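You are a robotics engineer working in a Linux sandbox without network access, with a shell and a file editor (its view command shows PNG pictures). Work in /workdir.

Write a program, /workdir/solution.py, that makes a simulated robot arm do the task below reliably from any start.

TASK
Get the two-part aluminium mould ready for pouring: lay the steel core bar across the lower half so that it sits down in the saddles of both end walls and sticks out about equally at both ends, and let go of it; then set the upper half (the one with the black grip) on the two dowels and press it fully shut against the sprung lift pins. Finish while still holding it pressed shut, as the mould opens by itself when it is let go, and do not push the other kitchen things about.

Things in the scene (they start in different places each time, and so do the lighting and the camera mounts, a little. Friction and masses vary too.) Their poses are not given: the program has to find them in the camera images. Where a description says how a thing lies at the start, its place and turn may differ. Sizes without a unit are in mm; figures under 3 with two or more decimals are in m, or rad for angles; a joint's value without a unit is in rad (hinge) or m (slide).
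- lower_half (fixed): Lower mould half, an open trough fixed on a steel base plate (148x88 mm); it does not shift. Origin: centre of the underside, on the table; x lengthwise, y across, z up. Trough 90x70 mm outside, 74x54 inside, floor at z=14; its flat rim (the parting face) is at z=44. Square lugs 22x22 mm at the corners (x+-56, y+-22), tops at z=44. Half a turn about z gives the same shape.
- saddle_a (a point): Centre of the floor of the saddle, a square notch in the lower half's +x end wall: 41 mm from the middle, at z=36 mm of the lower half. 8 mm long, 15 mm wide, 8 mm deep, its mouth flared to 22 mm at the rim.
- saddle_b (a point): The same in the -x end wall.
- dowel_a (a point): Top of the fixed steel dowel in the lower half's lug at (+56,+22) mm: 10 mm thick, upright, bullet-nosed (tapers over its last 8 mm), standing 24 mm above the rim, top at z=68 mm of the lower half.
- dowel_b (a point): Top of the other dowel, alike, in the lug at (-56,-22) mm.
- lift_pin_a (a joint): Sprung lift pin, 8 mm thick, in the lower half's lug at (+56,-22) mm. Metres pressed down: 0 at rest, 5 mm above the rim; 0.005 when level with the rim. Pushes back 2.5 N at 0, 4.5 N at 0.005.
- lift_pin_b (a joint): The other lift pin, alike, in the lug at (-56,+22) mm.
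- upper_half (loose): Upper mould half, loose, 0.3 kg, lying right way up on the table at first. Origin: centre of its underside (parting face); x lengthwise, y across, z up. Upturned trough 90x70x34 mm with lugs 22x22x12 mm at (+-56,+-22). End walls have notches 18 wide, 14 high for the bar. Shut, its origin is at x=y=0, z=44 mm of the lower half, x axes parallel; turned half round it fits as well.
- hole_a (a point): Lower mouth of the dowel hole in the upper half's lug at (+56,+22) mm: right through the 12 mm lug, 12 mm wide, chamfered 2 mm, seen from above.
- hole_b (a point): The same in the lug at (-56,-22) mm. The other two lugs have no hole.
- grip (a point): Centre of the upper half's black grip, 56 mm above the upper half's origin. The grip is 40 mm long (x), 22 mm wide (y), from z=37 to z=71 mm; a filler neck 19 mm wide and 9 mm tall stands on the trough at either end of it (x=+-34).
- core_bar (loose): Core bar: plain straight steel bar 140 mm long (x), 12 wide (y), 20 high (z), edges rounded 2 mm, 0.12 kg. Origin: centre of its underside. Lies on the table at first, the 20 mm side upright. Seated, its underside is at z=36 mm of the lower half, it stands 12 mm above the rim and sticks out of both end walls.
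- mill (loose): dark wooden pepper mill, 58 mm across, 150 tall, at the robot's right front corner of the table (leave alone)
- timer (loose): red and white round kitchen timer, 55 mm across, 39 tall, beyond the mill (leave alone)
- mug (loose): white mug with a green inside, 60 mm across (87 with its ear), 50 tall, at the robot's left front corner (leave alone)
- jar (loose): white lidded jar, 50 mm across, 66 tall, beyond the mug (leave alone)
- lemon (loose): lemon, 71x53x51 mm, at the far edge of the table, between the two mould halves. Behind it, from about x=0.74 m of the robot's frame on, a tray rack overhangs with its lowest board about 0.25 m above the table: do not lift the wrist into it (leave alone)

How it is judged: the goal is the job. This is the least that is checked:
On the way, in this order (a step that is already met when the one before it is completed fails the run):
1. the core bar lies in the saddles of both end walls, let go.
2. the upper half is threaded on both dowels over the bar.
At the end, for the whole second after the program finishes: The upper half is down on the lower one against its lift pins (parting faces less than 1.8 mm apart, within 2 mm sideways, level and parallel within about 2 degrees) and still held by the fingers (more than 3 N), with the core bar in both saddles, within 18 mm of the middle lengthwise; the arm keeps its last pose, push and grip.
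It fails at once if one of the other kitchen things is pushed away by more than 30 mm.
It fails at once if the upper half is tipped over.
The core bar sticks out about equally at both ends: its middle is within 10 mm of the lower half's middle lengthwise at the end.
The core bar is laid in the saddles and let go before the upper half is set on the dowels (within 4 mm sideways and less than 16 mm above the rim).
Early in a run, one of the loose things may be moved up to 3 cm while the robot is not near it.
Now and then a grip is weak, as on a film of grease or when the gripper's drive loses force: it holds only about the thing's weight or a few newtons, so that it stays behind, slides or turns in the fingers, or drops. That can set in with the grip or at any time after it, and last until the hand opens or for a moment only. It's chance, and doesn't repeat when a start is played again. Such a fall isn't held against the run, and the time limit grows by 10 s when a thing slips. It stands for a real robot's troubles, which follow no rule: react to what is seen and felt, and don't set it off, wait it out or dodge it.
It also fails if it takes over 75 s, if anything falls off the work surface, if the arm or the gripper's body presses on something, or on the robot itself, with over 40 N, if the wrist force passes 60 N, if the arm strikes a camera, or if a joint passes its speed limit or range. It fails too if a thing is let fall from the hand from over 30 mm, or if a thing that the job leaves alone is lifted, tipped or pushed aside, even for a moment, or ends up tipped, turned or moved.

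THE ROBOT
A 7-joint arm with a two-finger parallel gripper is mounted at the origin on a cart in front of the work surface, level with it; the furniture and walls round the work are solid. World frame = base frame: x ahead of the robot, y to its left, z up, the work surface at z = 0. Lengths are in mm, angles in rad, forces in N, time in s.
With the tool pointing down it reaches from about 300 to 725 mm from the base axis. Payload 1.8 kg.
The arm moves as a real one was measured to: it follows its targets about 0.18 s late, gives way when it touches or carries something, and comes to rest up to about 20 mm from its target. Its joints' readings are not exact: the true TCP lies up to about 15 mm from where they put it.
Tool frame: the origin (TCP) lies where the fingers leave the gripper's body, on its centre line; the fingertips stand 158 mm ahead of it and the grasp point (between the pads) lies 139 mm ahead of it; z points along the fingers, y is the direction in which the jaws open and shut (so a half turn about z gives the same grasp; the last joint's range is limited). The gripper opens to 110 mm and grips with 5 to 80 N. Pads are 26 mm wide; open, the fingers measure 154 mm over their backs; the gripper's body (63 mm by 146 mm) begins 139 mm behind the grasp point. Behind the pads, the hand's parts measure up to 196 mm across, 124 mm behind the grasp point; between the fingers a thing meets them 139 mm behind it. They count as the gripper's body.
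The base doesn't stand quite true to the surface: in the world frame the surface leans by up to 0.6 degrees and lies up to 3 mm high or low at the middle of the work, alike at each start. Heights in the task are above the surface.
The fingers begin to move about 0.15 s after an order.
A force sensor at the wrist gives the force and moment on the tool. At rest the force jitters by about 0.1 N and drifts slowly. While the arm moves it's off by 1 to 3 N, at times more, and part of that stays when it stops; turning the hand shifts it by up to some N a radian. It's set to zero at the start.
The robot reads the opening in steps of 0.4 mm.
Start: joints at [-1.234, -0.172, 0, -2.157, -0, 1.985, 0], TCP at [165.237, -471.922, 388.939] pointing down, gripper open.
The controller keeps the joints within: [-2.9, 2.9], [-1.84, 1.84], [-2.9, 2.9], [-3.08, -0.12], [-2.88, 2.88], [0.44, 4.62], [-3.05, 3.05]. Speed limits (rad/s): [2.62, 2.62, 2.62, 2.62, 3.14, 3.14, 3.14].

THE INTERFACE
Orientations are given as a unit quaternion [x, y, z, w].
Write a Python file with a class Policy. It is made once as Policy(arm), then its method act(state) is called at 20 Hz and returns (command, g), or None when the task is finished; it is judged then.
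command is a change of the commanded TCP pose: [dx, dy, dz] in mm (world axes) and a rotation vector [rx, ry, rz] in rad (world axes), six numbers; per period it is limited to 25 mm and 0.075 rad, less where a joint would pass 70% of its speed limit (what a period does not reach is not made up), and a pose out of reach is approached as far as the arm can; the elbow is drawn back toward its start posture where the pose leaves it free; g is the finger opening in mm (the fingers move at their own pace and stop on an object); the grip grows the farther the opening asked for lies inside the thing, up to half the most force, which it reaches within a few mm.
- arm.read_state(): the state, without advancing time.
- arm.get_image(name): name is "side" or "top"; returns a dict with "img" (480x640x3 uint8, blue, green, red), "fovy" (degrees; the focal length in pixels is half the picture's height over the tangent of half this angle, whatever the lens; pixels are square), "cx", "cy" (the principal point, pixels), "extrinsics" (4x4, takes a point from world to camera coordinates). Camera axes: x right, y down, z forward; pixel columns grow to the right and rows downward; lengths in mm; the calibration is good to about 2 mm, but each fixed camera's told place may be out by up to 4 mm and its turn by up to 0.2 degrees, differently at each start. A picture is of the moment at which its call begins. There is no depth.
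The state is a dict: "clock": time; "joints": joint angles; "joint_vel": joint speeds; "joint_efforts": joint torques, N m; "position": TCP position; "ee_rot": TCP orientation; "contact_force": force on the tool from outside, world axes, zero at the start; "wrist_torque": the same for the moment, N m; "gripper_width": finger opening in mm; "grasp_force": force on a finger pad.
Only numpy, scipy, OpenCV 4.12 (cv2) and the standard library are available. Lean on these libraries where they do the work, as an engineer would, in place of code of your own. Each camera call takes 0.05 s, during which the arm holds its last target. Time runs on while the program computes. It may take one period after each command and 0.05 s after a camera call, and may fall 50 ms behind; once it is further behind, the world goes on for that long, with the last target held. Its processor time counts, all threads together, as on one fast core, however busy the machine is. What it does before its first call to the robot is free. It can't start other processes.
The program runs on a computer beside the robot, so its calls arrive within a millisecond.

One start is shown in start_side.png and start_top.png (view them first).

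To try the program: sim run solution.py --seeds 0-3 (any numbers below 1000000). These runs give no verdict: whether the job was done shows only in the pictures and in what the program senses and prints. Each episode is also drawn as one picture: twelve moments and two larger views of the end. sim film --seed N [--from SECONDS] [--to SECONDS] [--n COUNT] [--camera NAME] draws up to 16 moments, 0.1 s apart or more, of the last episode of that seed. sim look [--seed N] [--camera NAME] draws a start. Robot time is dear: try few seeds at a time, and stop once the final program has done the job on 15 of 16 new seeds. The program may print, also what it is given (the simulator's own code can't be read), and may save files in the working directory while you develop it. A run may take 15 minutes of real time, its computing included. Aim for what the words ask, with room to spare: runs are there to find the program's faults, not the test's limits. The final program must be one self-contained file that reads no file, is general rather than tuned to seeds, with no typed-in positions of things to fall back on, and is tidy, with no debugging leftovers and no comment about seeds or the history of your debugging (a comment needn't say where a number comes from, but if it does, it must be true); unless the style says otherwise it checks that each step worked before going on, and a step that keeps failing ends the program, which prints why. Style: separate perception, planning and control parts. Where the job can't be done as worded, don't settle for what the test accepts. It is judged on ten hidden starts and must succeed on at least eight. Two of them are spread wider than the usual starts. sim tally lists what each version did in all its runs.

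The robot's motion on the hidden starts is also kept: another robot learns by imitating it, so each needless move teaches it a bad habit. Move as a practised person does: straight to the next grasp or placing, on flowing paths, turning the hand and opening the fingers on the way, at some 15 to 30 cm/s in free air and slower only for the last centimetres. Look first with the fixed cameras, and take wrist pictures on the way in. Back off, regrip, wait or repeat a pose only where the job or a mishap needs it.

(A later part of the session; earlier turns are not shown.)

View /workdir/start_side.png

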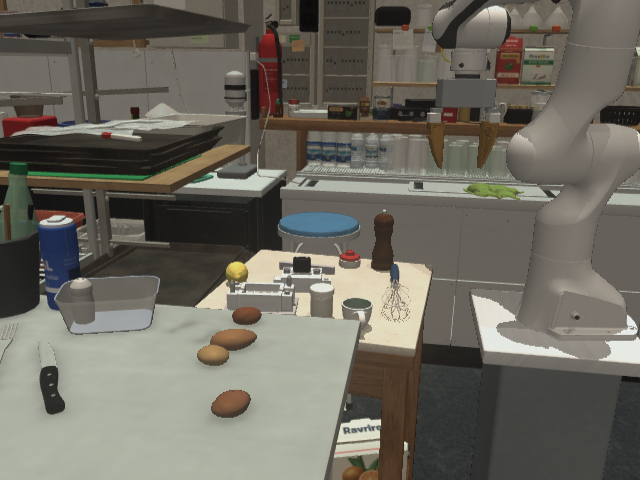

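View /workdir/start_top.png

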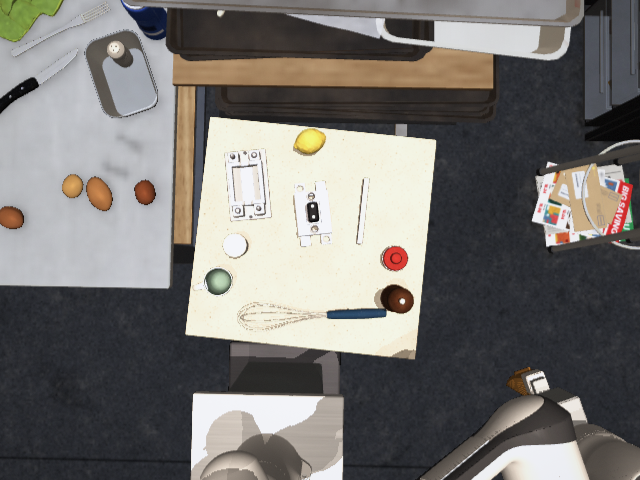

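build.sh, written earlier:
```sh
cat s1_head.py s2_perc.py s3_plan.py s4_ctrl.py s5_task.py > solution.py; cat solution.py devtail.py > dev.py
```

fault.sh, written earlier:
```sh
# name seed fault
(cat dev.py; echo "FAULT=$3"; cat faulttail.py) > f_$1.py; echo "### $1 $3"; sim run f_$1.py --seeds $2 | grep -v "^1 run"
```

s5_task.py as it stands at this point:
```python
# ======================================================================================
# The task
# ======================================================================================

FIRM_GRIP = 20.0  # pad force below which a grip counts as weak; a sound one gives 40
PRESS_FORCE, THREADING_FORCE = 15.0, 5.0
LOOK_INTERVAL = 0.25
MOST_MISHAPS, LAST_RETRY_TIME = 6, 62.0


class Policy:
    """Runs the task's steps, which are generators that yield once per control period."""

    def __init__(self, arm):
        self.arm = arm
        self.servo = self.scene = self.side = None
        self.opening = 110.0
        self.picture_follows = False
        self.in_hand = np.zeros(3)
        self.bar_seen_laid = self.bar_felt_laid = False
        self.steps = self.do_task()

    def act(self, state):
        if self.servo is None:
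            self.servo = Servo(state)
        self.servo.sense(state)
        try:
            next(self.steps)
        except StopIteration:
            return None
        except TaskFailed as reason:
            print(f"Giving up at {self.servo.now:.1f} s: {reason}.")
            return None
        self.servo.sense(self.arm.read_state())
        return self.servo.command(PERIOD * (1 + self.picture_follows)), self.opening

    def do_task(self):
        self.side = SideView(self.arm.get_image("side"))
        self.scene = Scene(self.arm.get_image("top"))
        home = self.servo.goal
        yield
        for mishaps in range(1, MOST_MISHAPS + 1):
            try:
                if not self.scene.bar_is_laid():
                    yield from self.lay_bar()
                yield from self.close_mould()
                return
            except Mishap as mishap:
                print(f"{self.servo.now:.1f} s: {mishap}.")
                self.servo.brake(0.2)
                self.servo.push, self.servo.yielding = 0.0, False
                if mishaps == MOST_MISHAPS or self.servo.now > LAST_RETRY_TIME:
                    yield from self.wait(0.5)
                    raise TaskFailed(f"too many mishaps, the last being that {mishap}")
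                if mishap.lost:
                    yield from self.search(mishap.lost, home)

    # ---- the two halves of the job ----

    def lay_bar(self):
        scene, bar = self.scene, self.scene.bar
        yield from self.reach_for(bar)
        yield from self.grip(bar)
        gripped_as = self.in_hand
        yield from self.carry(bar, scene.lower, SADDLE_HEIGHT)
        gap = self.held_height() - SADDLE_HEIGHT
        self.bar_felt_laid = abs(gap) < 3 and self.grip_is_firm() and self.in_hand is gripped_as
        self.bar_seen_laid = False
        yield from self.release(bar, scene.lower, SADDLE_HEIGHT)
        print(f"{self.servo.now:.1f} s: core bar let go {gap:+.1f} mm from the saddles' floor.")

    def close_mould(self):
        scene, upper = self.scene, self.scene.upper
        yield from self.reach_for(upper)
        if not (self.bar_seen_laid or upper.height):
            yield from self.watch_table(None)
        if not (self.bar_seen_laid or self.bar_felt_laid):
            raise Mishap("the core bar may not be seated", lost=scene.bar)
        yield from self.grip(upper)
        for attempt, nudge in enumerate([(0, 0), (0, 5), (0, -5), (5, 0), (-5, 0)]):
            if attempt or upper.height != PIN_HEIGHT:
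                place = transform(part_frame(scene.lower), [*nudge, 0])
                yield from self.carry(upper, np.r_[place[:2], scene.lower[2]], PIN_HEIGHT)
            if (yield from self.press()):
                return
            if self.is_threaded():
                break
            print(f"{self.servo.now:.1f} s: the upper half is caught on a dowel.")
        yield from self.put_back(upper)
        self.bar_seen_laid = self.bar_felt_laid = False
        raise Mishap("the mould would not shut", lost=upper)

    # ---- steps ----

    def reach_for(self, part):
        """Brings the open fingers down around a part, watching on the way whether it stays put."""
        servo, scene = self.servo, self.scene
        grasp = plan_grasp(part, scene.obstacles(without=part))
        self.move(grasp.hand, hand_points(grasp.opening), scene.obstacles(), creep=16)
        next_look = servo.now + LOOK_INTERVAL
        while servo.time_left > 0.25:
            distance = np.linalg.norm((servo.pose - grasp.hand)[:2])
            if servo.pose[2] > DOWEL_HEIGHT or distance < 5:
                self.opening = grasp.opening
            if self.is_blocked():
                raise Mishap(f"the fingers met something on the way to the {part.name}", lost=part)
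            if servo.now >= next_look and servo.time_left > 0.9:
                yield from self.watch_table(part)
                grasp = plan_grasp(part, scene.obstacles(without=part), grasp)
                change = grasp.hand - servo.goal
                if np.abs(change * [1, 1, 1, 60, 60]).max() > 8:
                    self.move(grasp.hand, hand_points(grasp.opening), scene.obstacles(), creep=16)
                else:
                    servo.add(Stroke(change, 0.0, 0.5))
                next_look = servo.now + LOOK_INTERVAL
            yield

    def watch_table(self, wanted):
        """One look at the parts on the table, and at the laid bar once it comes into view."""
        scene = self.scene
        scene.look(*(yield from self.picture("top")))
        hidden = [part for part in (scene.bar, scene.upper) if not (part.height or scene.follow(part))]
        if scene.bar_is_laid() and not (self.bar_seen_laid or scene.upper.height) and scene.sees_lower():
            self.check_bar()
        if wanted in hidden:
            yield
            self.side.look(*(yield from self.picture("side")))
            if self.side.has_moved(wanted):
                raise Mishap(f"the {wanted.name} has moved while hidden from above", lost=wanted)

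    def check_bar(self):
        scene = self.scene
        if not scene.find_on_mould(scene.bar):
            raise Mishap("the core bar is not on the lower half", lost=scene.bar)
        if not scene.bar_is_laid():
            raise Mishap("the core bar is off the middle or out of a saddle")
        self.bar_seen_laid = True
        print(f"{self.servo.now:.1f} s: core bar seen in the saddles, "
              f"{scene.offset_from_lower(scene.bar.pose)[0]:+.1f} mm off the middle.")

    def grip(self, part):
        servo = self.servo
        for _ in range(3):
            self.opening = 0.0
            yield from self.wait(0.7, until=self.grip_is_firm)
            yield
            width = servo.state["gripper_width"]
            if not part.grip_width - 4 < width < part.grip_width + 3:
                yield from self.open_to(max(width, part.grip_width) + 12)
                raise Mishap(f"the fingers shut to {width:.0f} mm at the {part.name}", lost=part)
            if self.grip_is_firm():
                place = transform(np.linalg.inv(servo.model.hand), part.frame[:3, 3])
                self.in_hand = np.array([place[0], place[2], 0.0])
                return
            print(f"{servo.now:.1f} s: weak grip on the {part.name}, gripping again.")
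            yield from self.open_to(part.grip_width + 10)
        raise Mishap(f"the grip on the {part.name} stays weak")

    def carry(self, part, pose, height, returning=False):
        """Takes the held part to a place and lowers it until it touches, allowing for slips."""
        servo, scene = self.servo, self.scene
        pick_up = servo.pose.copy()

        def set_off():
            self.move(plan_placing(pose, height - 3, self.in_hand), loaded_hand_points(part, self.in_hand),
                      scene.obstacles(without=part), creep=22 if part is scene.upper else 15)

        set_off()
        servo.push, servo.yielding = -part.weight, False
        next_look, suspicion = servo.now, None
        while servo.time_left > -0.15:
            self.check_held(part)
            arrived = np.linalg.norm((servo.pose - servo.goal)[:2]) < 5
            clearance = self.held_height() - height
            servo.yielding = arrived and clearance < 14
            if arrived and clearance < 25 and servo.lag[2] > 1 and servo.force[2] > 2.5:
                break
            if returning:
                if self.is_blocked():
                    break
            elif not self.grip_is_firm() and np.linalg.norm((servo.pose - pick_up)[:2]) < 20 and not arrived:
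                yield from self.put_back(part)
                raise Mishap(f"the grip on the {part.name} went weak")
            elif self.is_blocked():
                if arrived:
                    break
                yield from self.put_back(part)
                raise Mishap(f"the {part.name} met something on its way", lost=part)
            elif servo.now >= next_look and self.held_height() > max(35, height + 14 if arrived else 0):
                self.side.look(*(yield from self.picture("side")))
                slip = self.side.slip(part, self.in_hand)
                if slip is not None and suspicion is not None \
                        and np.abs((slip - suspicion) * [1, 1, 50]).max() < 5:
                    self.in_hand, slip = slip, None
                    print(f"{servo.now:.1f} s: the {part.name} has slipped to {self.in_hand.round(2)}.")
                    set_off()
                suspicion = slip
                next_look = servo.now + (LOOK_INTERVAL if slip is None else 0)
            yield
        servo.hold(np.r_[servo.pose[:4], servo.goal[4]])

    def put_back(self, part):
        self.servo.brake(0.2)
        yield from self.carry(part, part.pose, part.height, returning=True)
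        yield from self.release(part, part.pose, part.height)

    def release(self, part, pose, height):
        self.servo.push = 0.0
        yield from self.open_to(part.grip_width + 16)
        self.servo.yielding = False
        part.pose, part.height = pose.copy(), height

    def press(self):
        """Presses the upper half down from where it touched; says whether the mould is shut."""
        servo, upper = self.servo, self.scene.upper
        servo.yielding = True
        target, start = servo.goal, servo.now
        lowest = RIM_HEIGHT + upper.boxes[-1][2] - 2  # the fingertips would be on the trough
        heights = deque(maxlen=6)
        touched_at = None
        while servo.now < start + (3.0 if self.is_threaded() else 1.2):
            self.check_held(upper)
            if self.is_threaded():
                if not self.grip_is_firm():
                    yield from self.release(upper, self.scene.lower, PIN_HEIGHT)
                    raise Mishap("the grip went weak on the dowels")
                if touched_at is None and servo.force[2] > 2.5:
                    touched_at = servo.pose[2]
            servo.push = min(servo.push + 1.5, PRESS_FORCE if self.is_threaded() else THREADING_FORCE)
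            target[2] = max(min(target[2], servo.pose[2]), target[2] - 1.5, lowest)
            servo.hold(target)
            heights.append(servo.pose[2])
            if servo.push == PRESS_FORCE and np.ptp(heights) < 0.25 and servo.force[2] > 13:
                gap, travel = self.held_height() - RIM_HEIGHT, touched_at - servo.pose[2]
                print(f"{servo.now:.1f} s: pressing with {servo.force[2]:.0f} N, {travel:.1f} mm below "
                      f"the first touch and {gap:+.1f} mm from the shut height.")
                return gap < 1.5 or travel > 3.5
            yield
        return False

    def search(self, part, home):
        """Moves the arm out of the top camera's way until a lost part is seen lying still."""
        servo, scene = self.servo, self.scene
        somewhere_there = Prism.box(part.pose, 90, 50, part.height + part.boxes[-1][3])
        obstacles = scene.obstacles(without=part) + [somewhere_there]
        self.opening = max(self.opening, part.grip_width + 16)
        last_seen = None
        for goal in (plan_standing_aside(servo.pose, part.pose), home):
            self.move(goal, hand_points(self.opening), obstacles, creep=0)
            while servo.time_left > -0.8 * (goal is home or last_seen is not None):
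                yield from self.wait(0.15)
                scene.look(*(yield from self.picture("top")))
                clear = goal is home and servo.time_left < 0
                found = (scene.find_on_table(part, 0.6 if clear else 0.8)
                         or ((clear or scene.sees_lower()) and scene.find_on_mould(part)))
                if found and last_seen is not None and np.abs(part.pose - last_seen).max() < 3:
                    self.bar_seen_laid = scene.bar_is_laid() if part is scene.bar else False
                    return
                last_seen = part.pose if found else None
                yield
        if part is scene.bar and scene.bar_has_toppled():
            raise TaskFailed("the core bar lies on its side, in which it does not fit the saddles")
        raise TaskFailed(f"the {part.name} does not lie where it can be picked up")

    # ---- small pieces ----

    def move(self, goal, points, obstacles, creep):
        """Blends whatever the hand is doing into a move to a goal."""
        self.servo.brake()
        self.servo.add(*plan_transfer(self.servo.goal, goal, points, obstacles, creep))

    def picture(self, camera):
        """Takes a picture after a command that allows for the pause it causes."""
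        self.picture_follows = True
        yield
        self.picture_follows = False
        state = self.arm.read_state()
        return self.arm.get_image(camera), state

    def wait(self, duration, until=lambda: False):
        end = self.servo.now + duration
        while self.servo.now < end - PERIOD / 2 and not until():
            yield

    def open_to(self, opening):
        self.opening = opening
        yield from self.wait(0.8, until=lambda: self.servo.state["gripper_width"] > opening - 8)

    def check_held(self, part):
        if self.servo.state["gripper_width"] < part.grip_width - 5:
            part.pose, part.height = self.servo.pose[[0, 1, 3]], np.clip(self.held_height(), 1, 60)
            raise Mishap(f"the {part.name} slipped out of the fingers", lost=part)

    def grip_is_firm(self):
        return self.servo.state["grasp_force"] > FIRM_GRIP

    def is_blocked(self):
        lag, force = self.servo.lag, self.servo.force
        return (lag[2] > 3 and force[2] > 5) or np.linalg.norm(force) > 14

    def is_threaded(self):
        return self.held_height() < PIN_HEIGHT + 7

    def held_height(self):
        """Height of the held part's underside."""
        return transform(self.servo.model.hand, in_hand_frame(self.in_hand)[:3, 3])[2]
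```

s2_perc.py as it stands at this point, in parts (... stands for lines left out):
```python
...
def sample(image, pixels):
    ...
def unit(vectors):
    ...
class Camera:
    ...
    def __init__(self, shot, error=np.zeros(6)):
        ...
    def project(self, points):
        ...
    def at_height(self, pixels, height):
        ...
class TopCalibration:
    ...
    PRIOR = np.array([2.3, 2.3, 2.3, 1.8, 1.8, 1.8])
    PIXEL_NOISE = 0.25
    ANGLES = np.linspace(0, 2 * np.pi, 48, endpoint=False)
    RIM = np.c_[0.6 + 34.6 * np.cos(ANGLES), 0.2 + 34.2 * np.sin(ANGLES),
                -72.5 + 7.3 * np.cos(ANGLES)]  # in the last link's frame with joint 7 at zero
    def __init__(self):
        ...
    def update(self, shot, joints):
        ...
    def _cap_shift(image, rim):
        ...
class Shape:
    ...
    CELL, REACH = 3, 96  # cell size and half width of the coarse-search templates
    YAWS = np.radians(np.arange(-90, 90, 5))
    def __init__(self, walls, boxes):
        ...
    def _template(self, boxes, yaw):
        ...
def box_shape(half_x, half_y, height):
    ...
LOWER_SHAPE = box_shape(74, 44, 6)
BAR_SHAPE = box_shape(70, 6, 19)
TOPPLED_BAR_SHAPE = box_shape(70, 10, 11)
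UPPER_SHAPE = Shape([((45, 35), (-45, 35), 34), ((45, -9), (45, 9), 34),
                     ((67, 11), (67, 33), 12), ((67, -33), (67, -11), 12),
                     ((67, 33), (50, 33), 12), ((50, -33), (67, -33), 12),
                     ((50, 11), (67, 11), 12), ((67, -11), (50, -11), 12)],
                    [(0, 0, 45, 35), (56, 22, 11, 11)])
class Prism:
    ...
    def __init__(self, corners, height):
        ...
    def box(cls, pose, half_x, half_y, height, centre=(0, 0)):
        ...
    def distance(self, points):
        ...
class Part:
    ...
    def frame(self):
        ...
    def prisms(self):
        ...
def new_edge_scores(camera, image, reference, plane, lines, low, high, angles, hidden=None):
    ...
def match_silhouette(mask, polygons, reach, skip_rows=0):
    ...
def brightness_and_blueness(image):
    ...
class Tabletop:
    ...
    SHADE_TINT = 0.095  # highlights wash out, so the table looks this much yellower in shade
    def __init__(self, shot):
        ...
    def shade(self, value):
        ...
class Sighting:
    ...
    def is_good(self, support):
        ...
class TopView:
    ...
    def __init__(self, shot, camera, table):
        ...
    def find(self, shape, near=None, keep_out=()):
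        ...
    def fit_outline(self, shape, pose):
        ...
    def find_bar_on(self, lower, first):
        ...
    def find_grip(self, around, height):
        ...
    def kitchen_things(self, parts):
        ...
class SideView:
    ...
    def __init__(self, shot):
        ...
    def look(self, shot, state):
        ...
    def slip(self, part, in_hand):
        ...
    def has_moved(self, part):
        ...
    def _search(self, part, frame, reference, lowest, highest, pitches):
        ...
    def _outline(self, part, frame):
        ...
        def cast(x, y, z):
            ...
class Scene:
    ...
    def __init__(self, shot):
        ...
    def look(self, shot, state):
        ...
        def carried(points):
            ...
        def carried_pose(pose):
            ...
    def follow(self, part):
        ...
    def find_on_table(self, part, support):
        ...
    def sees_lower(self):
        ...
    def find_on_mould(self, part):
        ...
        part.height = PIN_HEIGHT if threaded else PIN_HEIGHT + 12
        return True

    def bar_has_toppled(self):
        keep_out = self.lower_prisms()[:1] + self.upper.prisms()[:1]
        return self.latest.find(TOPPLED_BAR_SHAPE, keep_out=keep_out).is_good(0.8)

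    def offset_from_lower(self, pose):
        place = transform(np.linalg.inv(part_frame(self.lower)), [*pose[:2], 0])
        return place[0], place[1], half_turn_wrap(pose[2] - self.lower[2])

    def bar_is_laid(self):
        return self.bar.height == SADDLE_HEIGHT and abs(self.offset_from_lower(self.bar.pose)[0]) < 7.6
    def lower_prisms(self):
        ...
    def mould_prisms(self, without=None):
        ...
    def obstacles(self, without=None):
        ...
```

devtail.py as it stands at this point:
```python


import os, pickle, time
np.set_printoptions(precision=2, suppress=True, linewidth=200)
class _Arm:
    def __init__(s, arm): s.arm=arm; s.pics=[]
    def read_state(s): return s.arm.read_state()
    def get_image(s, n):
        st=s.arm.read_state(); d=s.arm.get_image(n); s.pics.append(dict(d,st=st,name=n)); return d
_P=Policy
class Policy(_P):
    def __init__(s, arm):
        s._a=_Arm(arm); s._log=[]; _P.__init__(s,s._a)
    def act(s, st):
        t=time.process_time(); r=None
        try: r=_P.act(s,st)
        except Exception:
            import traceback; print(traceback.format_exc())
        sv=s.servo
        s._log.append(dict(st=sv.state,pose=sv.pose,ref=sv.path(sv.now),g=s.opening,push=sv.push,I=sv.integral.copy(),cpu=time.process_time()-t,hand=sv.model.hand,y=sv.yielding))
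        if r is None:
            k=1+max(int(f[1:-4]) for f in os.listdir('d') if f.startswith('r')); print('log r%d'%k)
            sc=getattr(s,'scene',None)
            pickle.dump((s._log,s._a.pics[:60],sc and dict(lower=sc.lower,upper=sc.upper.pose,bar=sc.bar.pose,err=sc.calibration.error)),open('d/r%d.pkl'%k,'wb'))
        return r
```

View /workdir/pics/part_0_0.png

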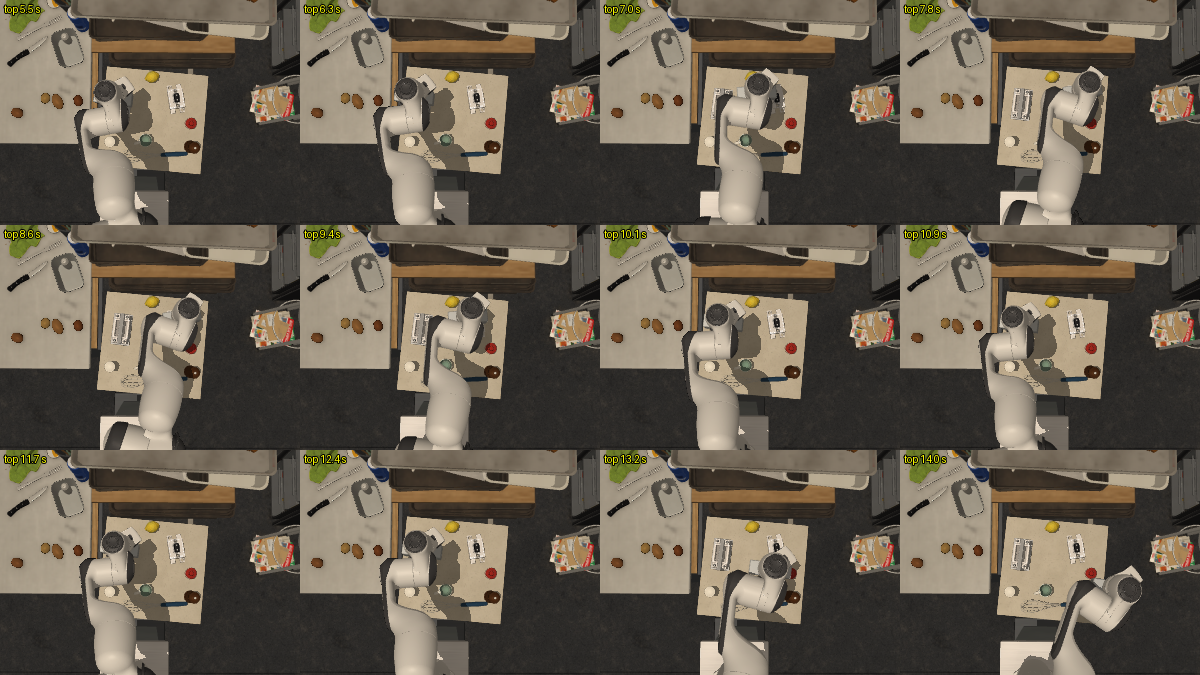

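```bash
cd /workdir && ls -t d | head -5; cat common.py lg.py; sed -n 215,300p s2_perc.py; ls -lt d/r*.pkl | head -5
```

```text
r17.pkl
r16.pkl
r15.pkl
r14.pkl
r13.pkl
import pickle,cv2,numpy as np
from kin import *
from scipy.spatial.transform import Rotation as Ro
np.set_printoptions(precision=3,suppress=True,linewidth=200)
def proj(c,P):
    P=np.asarray(P,float);E=c['extrinsics'];X=P@E[:3,:3].T+E[:3,3];f=240/np.tan(np.radians(c['fovy'])/2)
    return np.stack([c['cx']+f*X[...,0]/X[...,2],c['cy']+f*X[...,1]/X[...,2]],-1)
def tool(st):
    T=np.eye(4);T[:3,:3]=Ro.from_quat(st['ee_rot']).as_matrix();T[:3,3]=st['position'];return T
def tf(T,P): return np.asarray(P,float)@T[:3,:3].T+T[:3,3]
def zoom(img,c,w,h,k,pts=(),interp=cv2.INTER_NEAREST):
    x0,y0=int(c[0])-w,int(c[1])-h
    im=cv2.copyMakeBorder(img,200,200,200,200,0)[y0+200:y0+200+2*h,x0+200:x0+200+2*w]
    im=cv2.resize(im,None,fx=k,fy=k,interpolation=interp)
    for p in pts: cv2.circle(im,(int((p[0]-x0+.5)*k),int((p[1]-y0+.5)*k)),2,(0,255,0),-1)
    return im
from common import *
import sys
np.set_printoptions(precision=1,suppress=True,linewidth=200,floatmode='fixed')
log,pics,sc=pickle.load(open(f'd/r{sys.argv[1]}.pkl','rb'));a,b,n=[float(x) for x in sys.argv[2:5]]
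for l in log[::int(n)]:
    st=l['st']
    if a<=st['clock']<=b:print('%.2f'%st['clock'],l['pose'][:3],'e',(l['pose']-l['ref'])*[1,1,1,1e3,1e3],'roll %.0f'%(l['hand'][2,1]*1e3),'F',st['contact_force'],'M',st['wrist_torque']*100,'w %.1f gf %.1f g %.0f p %.1f cpu %.0f'%(st['gripper_width'],st['grasp_force'],l['g'],l['push'],l['cpu']*1e3),'Y'*int(l['y']))
def match_silhouette(mask, polygons, reach, skip_rows=0):
    """Pixel shift that best lays convex polygons on a mask, and the match's quality up to 1."""
    corners = np.vstack(polygons)
    first, last = corners.min(0).astype(int) - 4, corners.max(0).astype(int) + 5
    if (first < reach).any() or (last + reach > mask.shape[::-1]).any():
        return np.zeros(2), 0.0
    fine = np.zeros((last - first)[::-1] * 8, np.float32)
    for polygon in polygons:
        cv2.fillConvexPoly(fine, cv2.convexHull(((polygon - first + 0.5) * 8).astype(np.int32)), 1)
    inside = cv2.resize(fine, None, fx=1 / 8, fy=1 / 8, interpolation=cv2.INTER_AREA)
    ring = cv2.dilate(inside, np.ones((7, 7))) - inside
    inside[:skip_rows] = ring[:skip_rows] = 0
    window = mask[first[1] - reach:last[1] + reach, first[0] - reach:last[0] + reach]
    scores = cv2.matchTemplate(window.astype(np.float32), (inside - ring) / inside.sum(), cv2.TM_CCORR)
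    scores = cv2.resize(scores, None, fx=4, fy=4, interpolation=cv2.INTER_CUBIC)
    _, quality, _, place = cv2.minMaxLoc(scores)
    return (np.array(place) + 0.5) / 4 - 0.5 - reach, quality


def brightness_and_blueness(image):
    colour = image.astype(np.float32) + 5
    warm = (colour[..., 1] + colour[..., 2]) / 2
    return (colour[..., 0] + 2 * warm) / 3, np.log(colour[..., 0] / warm)


class Tabletop:
    """Extent and colour of the cream table, learnt from the first top picture."""

    SHADE_TINT = 0.095  # highlights wash out, so the table looks this much yellower in shade

    def __init__(self, shot):
        camera = Camera(shot)
        value, blue = brightness_and_blueness(shot["img"])
        x, y = np.mgrid[350:700:5, -200:200:5]  # the arm's reach straight ahead
        probe = camera.project(np.stack([x, y, 0 * x], -1))
        self.level = np.median(sample(value, probe))
        blue = blue + self.SHADE_TINT * self.shade(value)
        tint = np.median(sample(blue, probe))
        cream = (value > self.level / 3) & (blue > tint - 0.09) & (blue < tint + 0.028)
        cream = cv2.morphologyEx(cream.astype(np.uint8), cv2.MORPH_OPEN, np.ones((5, 5)))
        labels = cv2.connectedComponents(cream, connectivity=4)[1]
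        under = labels[probe[..., 1].astype(int), probe[..., 0].astype(int)]
        top = (labels == np.bincount(under[under > 0], minlength=1).argmax()).astype(np.uint8)
        hull = cv2.convexHull(cv2.findNonZero(top))
        self.inside = cv2.fillConvexPoly(np.zeros_like(top), hull, 1)
        self.corners = camera.at_height(hull[:, 0], 0.0)[:, :2]
        weight = top * (1.05 - self.shade(value))
        self.blue = ((cv2.blur(blue * weight, (45, 45)) + 1e-3 * tint)
                     / (cv2.blur(weight, (45, 45)) + 1e-3))

    def shade(self, value):
        return 1 - np.exp(-(self.level - value).clip(0) / 22)


@dataclass
class Sighting:
    pose: np.ndarray
    support: float  # share of the outline that was found where the fit puts it
    end_support: float  # the same for the ends alone, which fix the place lengthwise

    def is_good(self, support):
        return self.support > support and self.end_support > 0.35


class TopView:
    """One top picture. Bare metal is told from the table by being less yellow."""

    def __init__(self, shot, camera, table):
        self.image, self.camera, self.table = shot["img"], camera, table
        self.value, blue = brightness_and_blueness(self.image)
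        shade = table.shade(self.value)
        self.tint = blue - table.blue + table.SHADE_TINT * shade
        self.paleness = self.tint / (0.045 + 0.045 * shade)
        self.metal = ((1.5 * self.paleness - 0.25).clip(0, 1) * (self.paleness < 4)
                      * (self.value > 0.3 * table.level) * cv2.dilate(table.inside, np.ones((7, 7))))

    def find(self, shape, near=None, keep_out=()):
        """Best match of a shape anywhere on the table, or within a few cm of the pose `near`."""
        if near is None:
            low, high = self.table.corners.min(0), self.table.corners.max(0)
            yaws = range(len(shape.YAWS))
        else:
            low, high = near[:2] - 42, near[:2] + 42
            yaws = np.nonzero(np.abs(half_turn_wrap(shape.YAWS - near[2])) < 0.33)[0]
        x, y = np.mgrid[low[0] - shape.REACH:high[0] + shape.REACH:shape.CELL,
                        low[1] - shape.REACH:high[1] + shape.REACH:shape.CELL]
-rw-r--r-- 1 agent agent 30718719 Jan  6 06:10 d/r17.pkl
-rw-r--r-- 1 agent agent 37167360 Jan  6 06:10 d/r16.pkl
-rw-r--r-- 1 agent agent 24190608 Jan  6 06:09 d/r15.pkl
-rw-r--r-- 1 agent agent 29749088 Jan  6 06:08 d/r14.pkl
-rw-r--r-- 1 agent agent 25159160 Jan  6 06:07 d/r13.pkl
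```

```bash
cd /workdir && sim film --seed 0 --from 14 --to 14.1 --n 1 --camera top; sim film --help | head -30; df -h . | tail -1; du -sh d
```

View /workdir/pics/film_40_0.png

```text
picture: /workdir/pics/part_1_0.png
usage: sim film [-h] [--seed SEED] [--from START] [--to STOP] [--n N]
                [--camera CAMERA]

options:
  -h, --help       show this help message and exit
  --seed SEED
  --from START
  --to STOP
  --n N
  --camera CAMERA
/dev/vda        252G  3.2G   79G   4% /
667M	d
```

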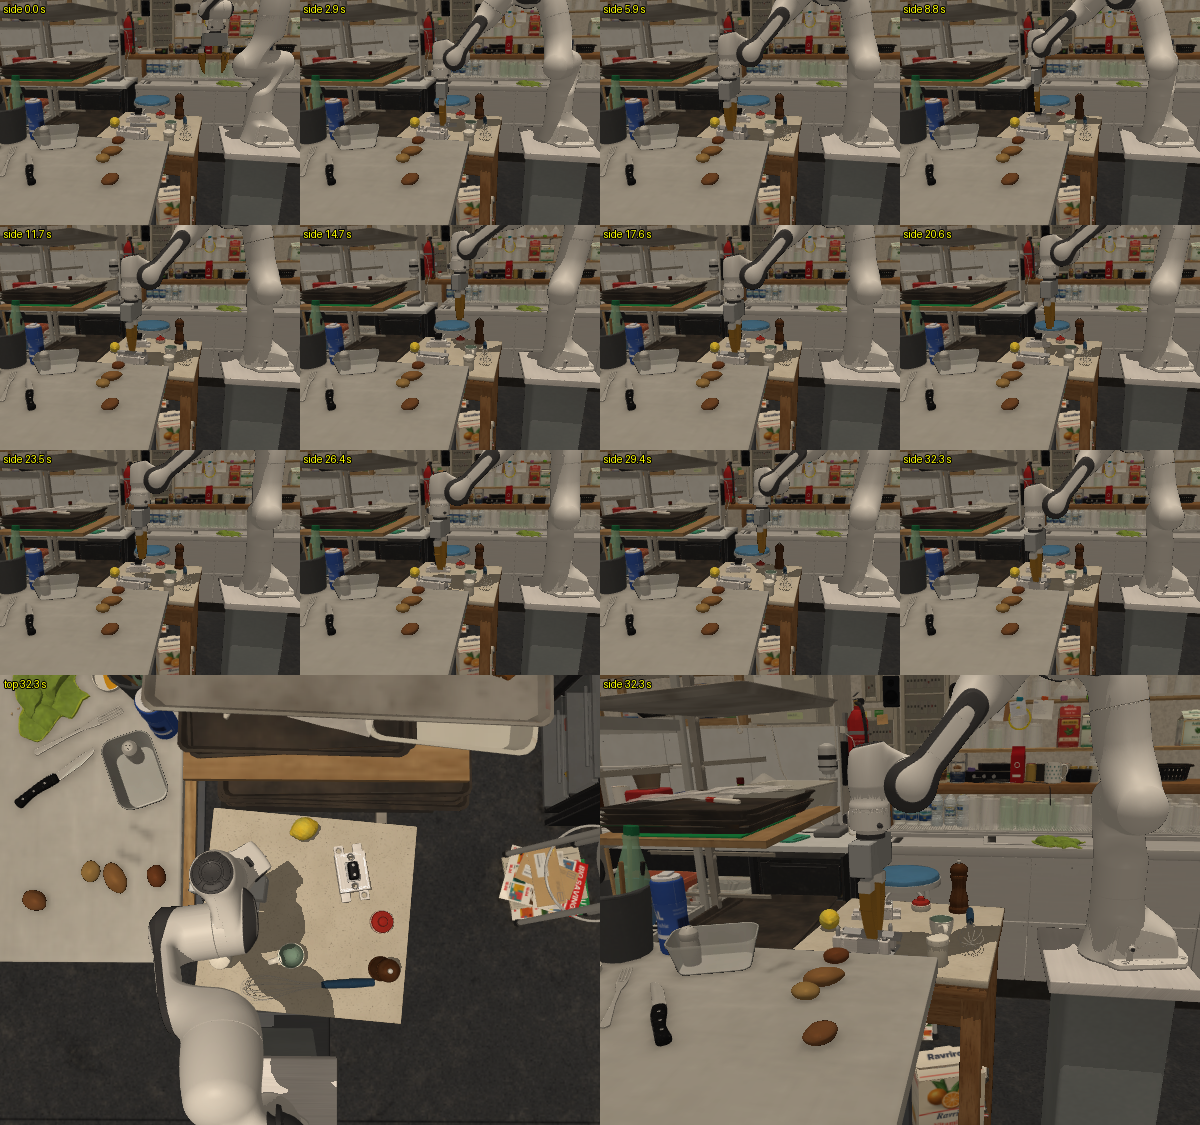

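```bash
cd /workdir && python3 -c "
import cv2
im=cv2.imread('pics/part_1_0.png');print(im.shape)
h,w=im.shape[:2]
s=w/640 if w<700 else None
cv2.imwrite('d/T.png',cv2.resize(im[int(h*.3):int(h*.62),int(w*.3):int(w*.54)],None,fx=900/(w*.24),fy=900/(w*.24),interpolation=cv2.INTER_CUBIC))"
```

View /workdir/d/T.png

```text
(450, 1200, 3)
```

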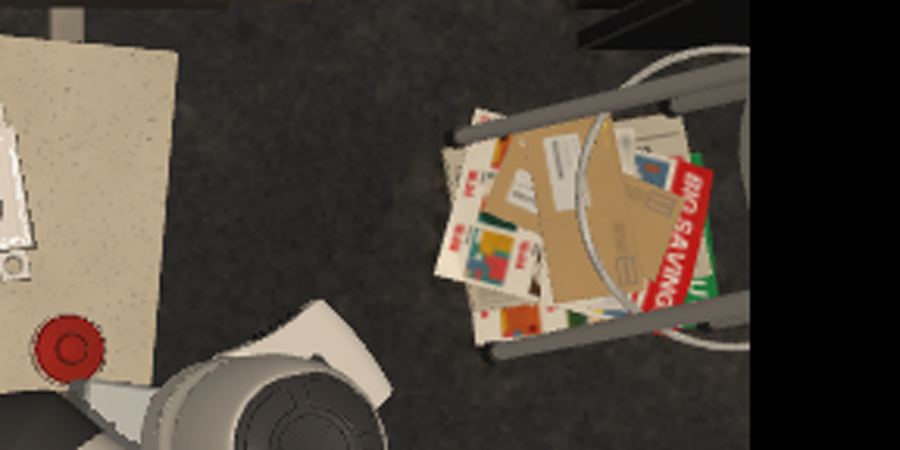

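```bash
cd /workdir && cat > fz.py <<'E'
import cv2,sys,subprocess
seed=sys.argv[1];out=[]
x0,y0,x1,y1=[int(v) for v in sys.argv[3].split(',')]
for t in sys.argv[4:]:
    o=subprocess.run(f'sim film --seed {seed} --from {t} --to {float(t)+.1} --n 1 --camera {sys.argv[2]}',shell=True,capture_output=True,text=True).stdout
    im=cv2.imread(o.split()[-1])[y0:y1,x0:x1];out.append(cv2.resize(im,None,fx=5,fy=5,interpolation=cv2.INTER_CUBIC))
cv2.imwrite('d/T.png',cv2.hconcat(out))
E
python3 fz.py 0 top 205,160,285,260 8.4 14.2 20.6 29.4
```

View /workdir/d/T.png

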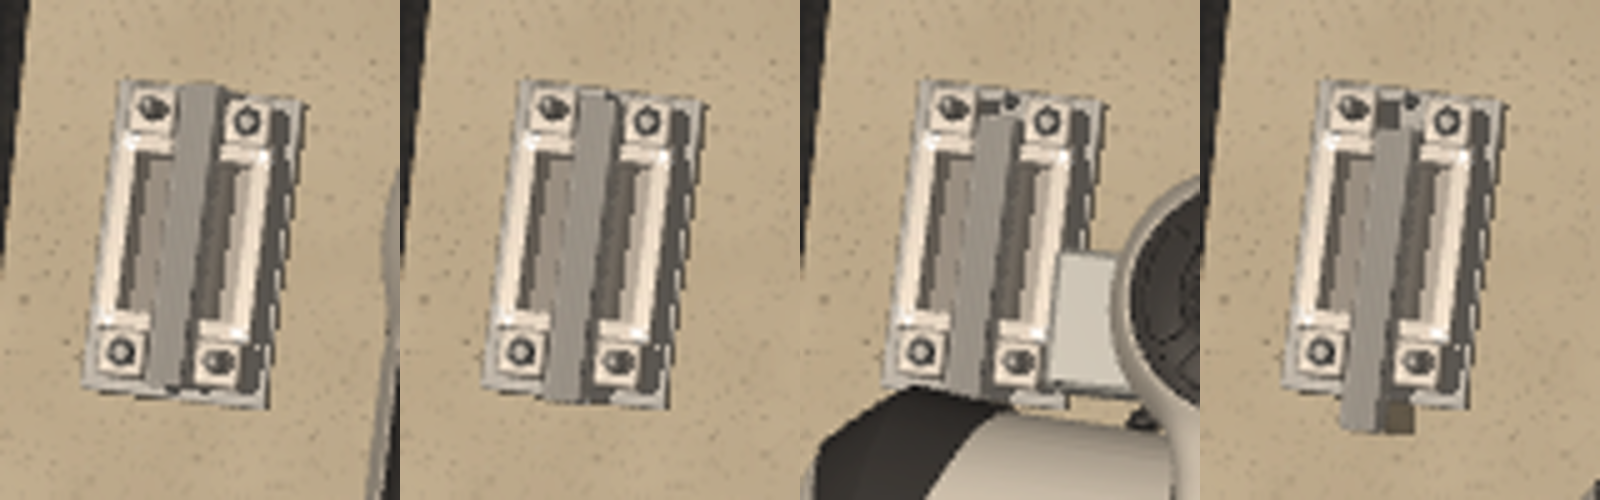

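```bash
cd /workdir && python3 - <<'E'
s=open('s5_task.py').read()
s=s.replace('''        yield from self.carry(bar, scene.lower, SADDLE_HEIGHT)
        gap = self.held_height() - SADDLE_HEIGHT
''','''        for nudge in (0, 6, -6, 0):
            yield from self.carry(bar, scene.beside_lower(0, nudge), SADDLE_HEIGHT)
            gap = self.held_height() - SADDLE_HEIGHT
            if not (4 < gap < 11 and self.grip_is_firm()):
                break
            print(f"{self.servo.now:.1f} s: the core bar seems to rest on the rim.")
''')
s=s.replace('''                place = transform(part_frame(scene.lower), [*nudge, 0])
                yield from self.carry(upper, np.r_[place[:2], scene.lower[2]], PIN_HEIGHT)
''','''                yield from self.carry(upper, scene.beside_lower(*nudge), PIN_HEIGHT)
''')
s=s.replace('''            if self.is_blocked():
                raise Mishap(f"the fingers met''','''            if self.is_blocked():
                servo.hold(np.r_[servo.pose[:4], 0])
                raise Mishap(f"the fingers met''')
s=s.replace('''            if servo.push == PRESS_FORCE and np.ptp(heights) < 0.25 and servo.force[2] > 13:''','''            if touched_at and servo.push == PRESS_FORCE and np.ptp(heights) < 0.25 and servo.force[2] > 13:''')
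open('s5_task.py','w').write(s)
s=open('s2_perc.py').read()
s=s.replace('''    def offset_from_lower(self, pose):''','''    def beside_lower(self, along, across):
        return np.r_[transform(part_frame(self.lower), [along, across, 0])[:2], self.lower[2]]

    def offset_from_lower(self, pose):''')
open('s2_perc.py','w').write(s)
E
sed -i 's/s._a.pics\[:60\]/s._a.pics[:90]/' devtail.py; rm d/r[0-9].pkl; sh build.sh
sh fault.sh d 0 "('aim','bar',np.array([0,9.,0]))"
sh fault.sh e 0 "('loose','bar',(45,150,20,0.35))"
```

```text
### d ('aim','bar',np.array([0,9.,0]))
seed 0: ran (15.55 s)
  peaks (forces smoothed over 0.04 s; joint_speed as a share of its limit): {'wrist_N': 18.05, 'joint_speed': 0.28}
  printed:
    inject aim
    5.5 s: the core bar seems to rest on the rim.
    5.8 s: the core bar seems to rest on the rim.
    8.0 s: core bar let go -0.2 mm from the saddles' floor.
    10.6 s: core bar seen in the saddles, +3.0 mm off the middle.
    14.2 s: pressing with 20 N, 5.3 mm below the first touch and -0.7 mm from the shut height.
    log r18
seed 0 drawn, picture: /workdir/pics/film_41_0.png
### e ('loose','bar',(45,150,20,0.35))
seed 0: ran (13.3 s)
  peaks (forces smoothed over 0.04 s; joint_speed as a share of its limit): {'wrist_N': 3.7, 'joint_speed': 0.28}
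  printed:
    inject 4.15 [539.63 -67.62  56.32   0.06  -0.  ]
    4.8 s: the core bar slipped out of the fingers.
    Giving up at 12.0 s: the core bar lies on its side, in which it does not fit the saddles.
    log r19
seed 0 drawn, picture: /workdir/pics/film_42_0.png
```

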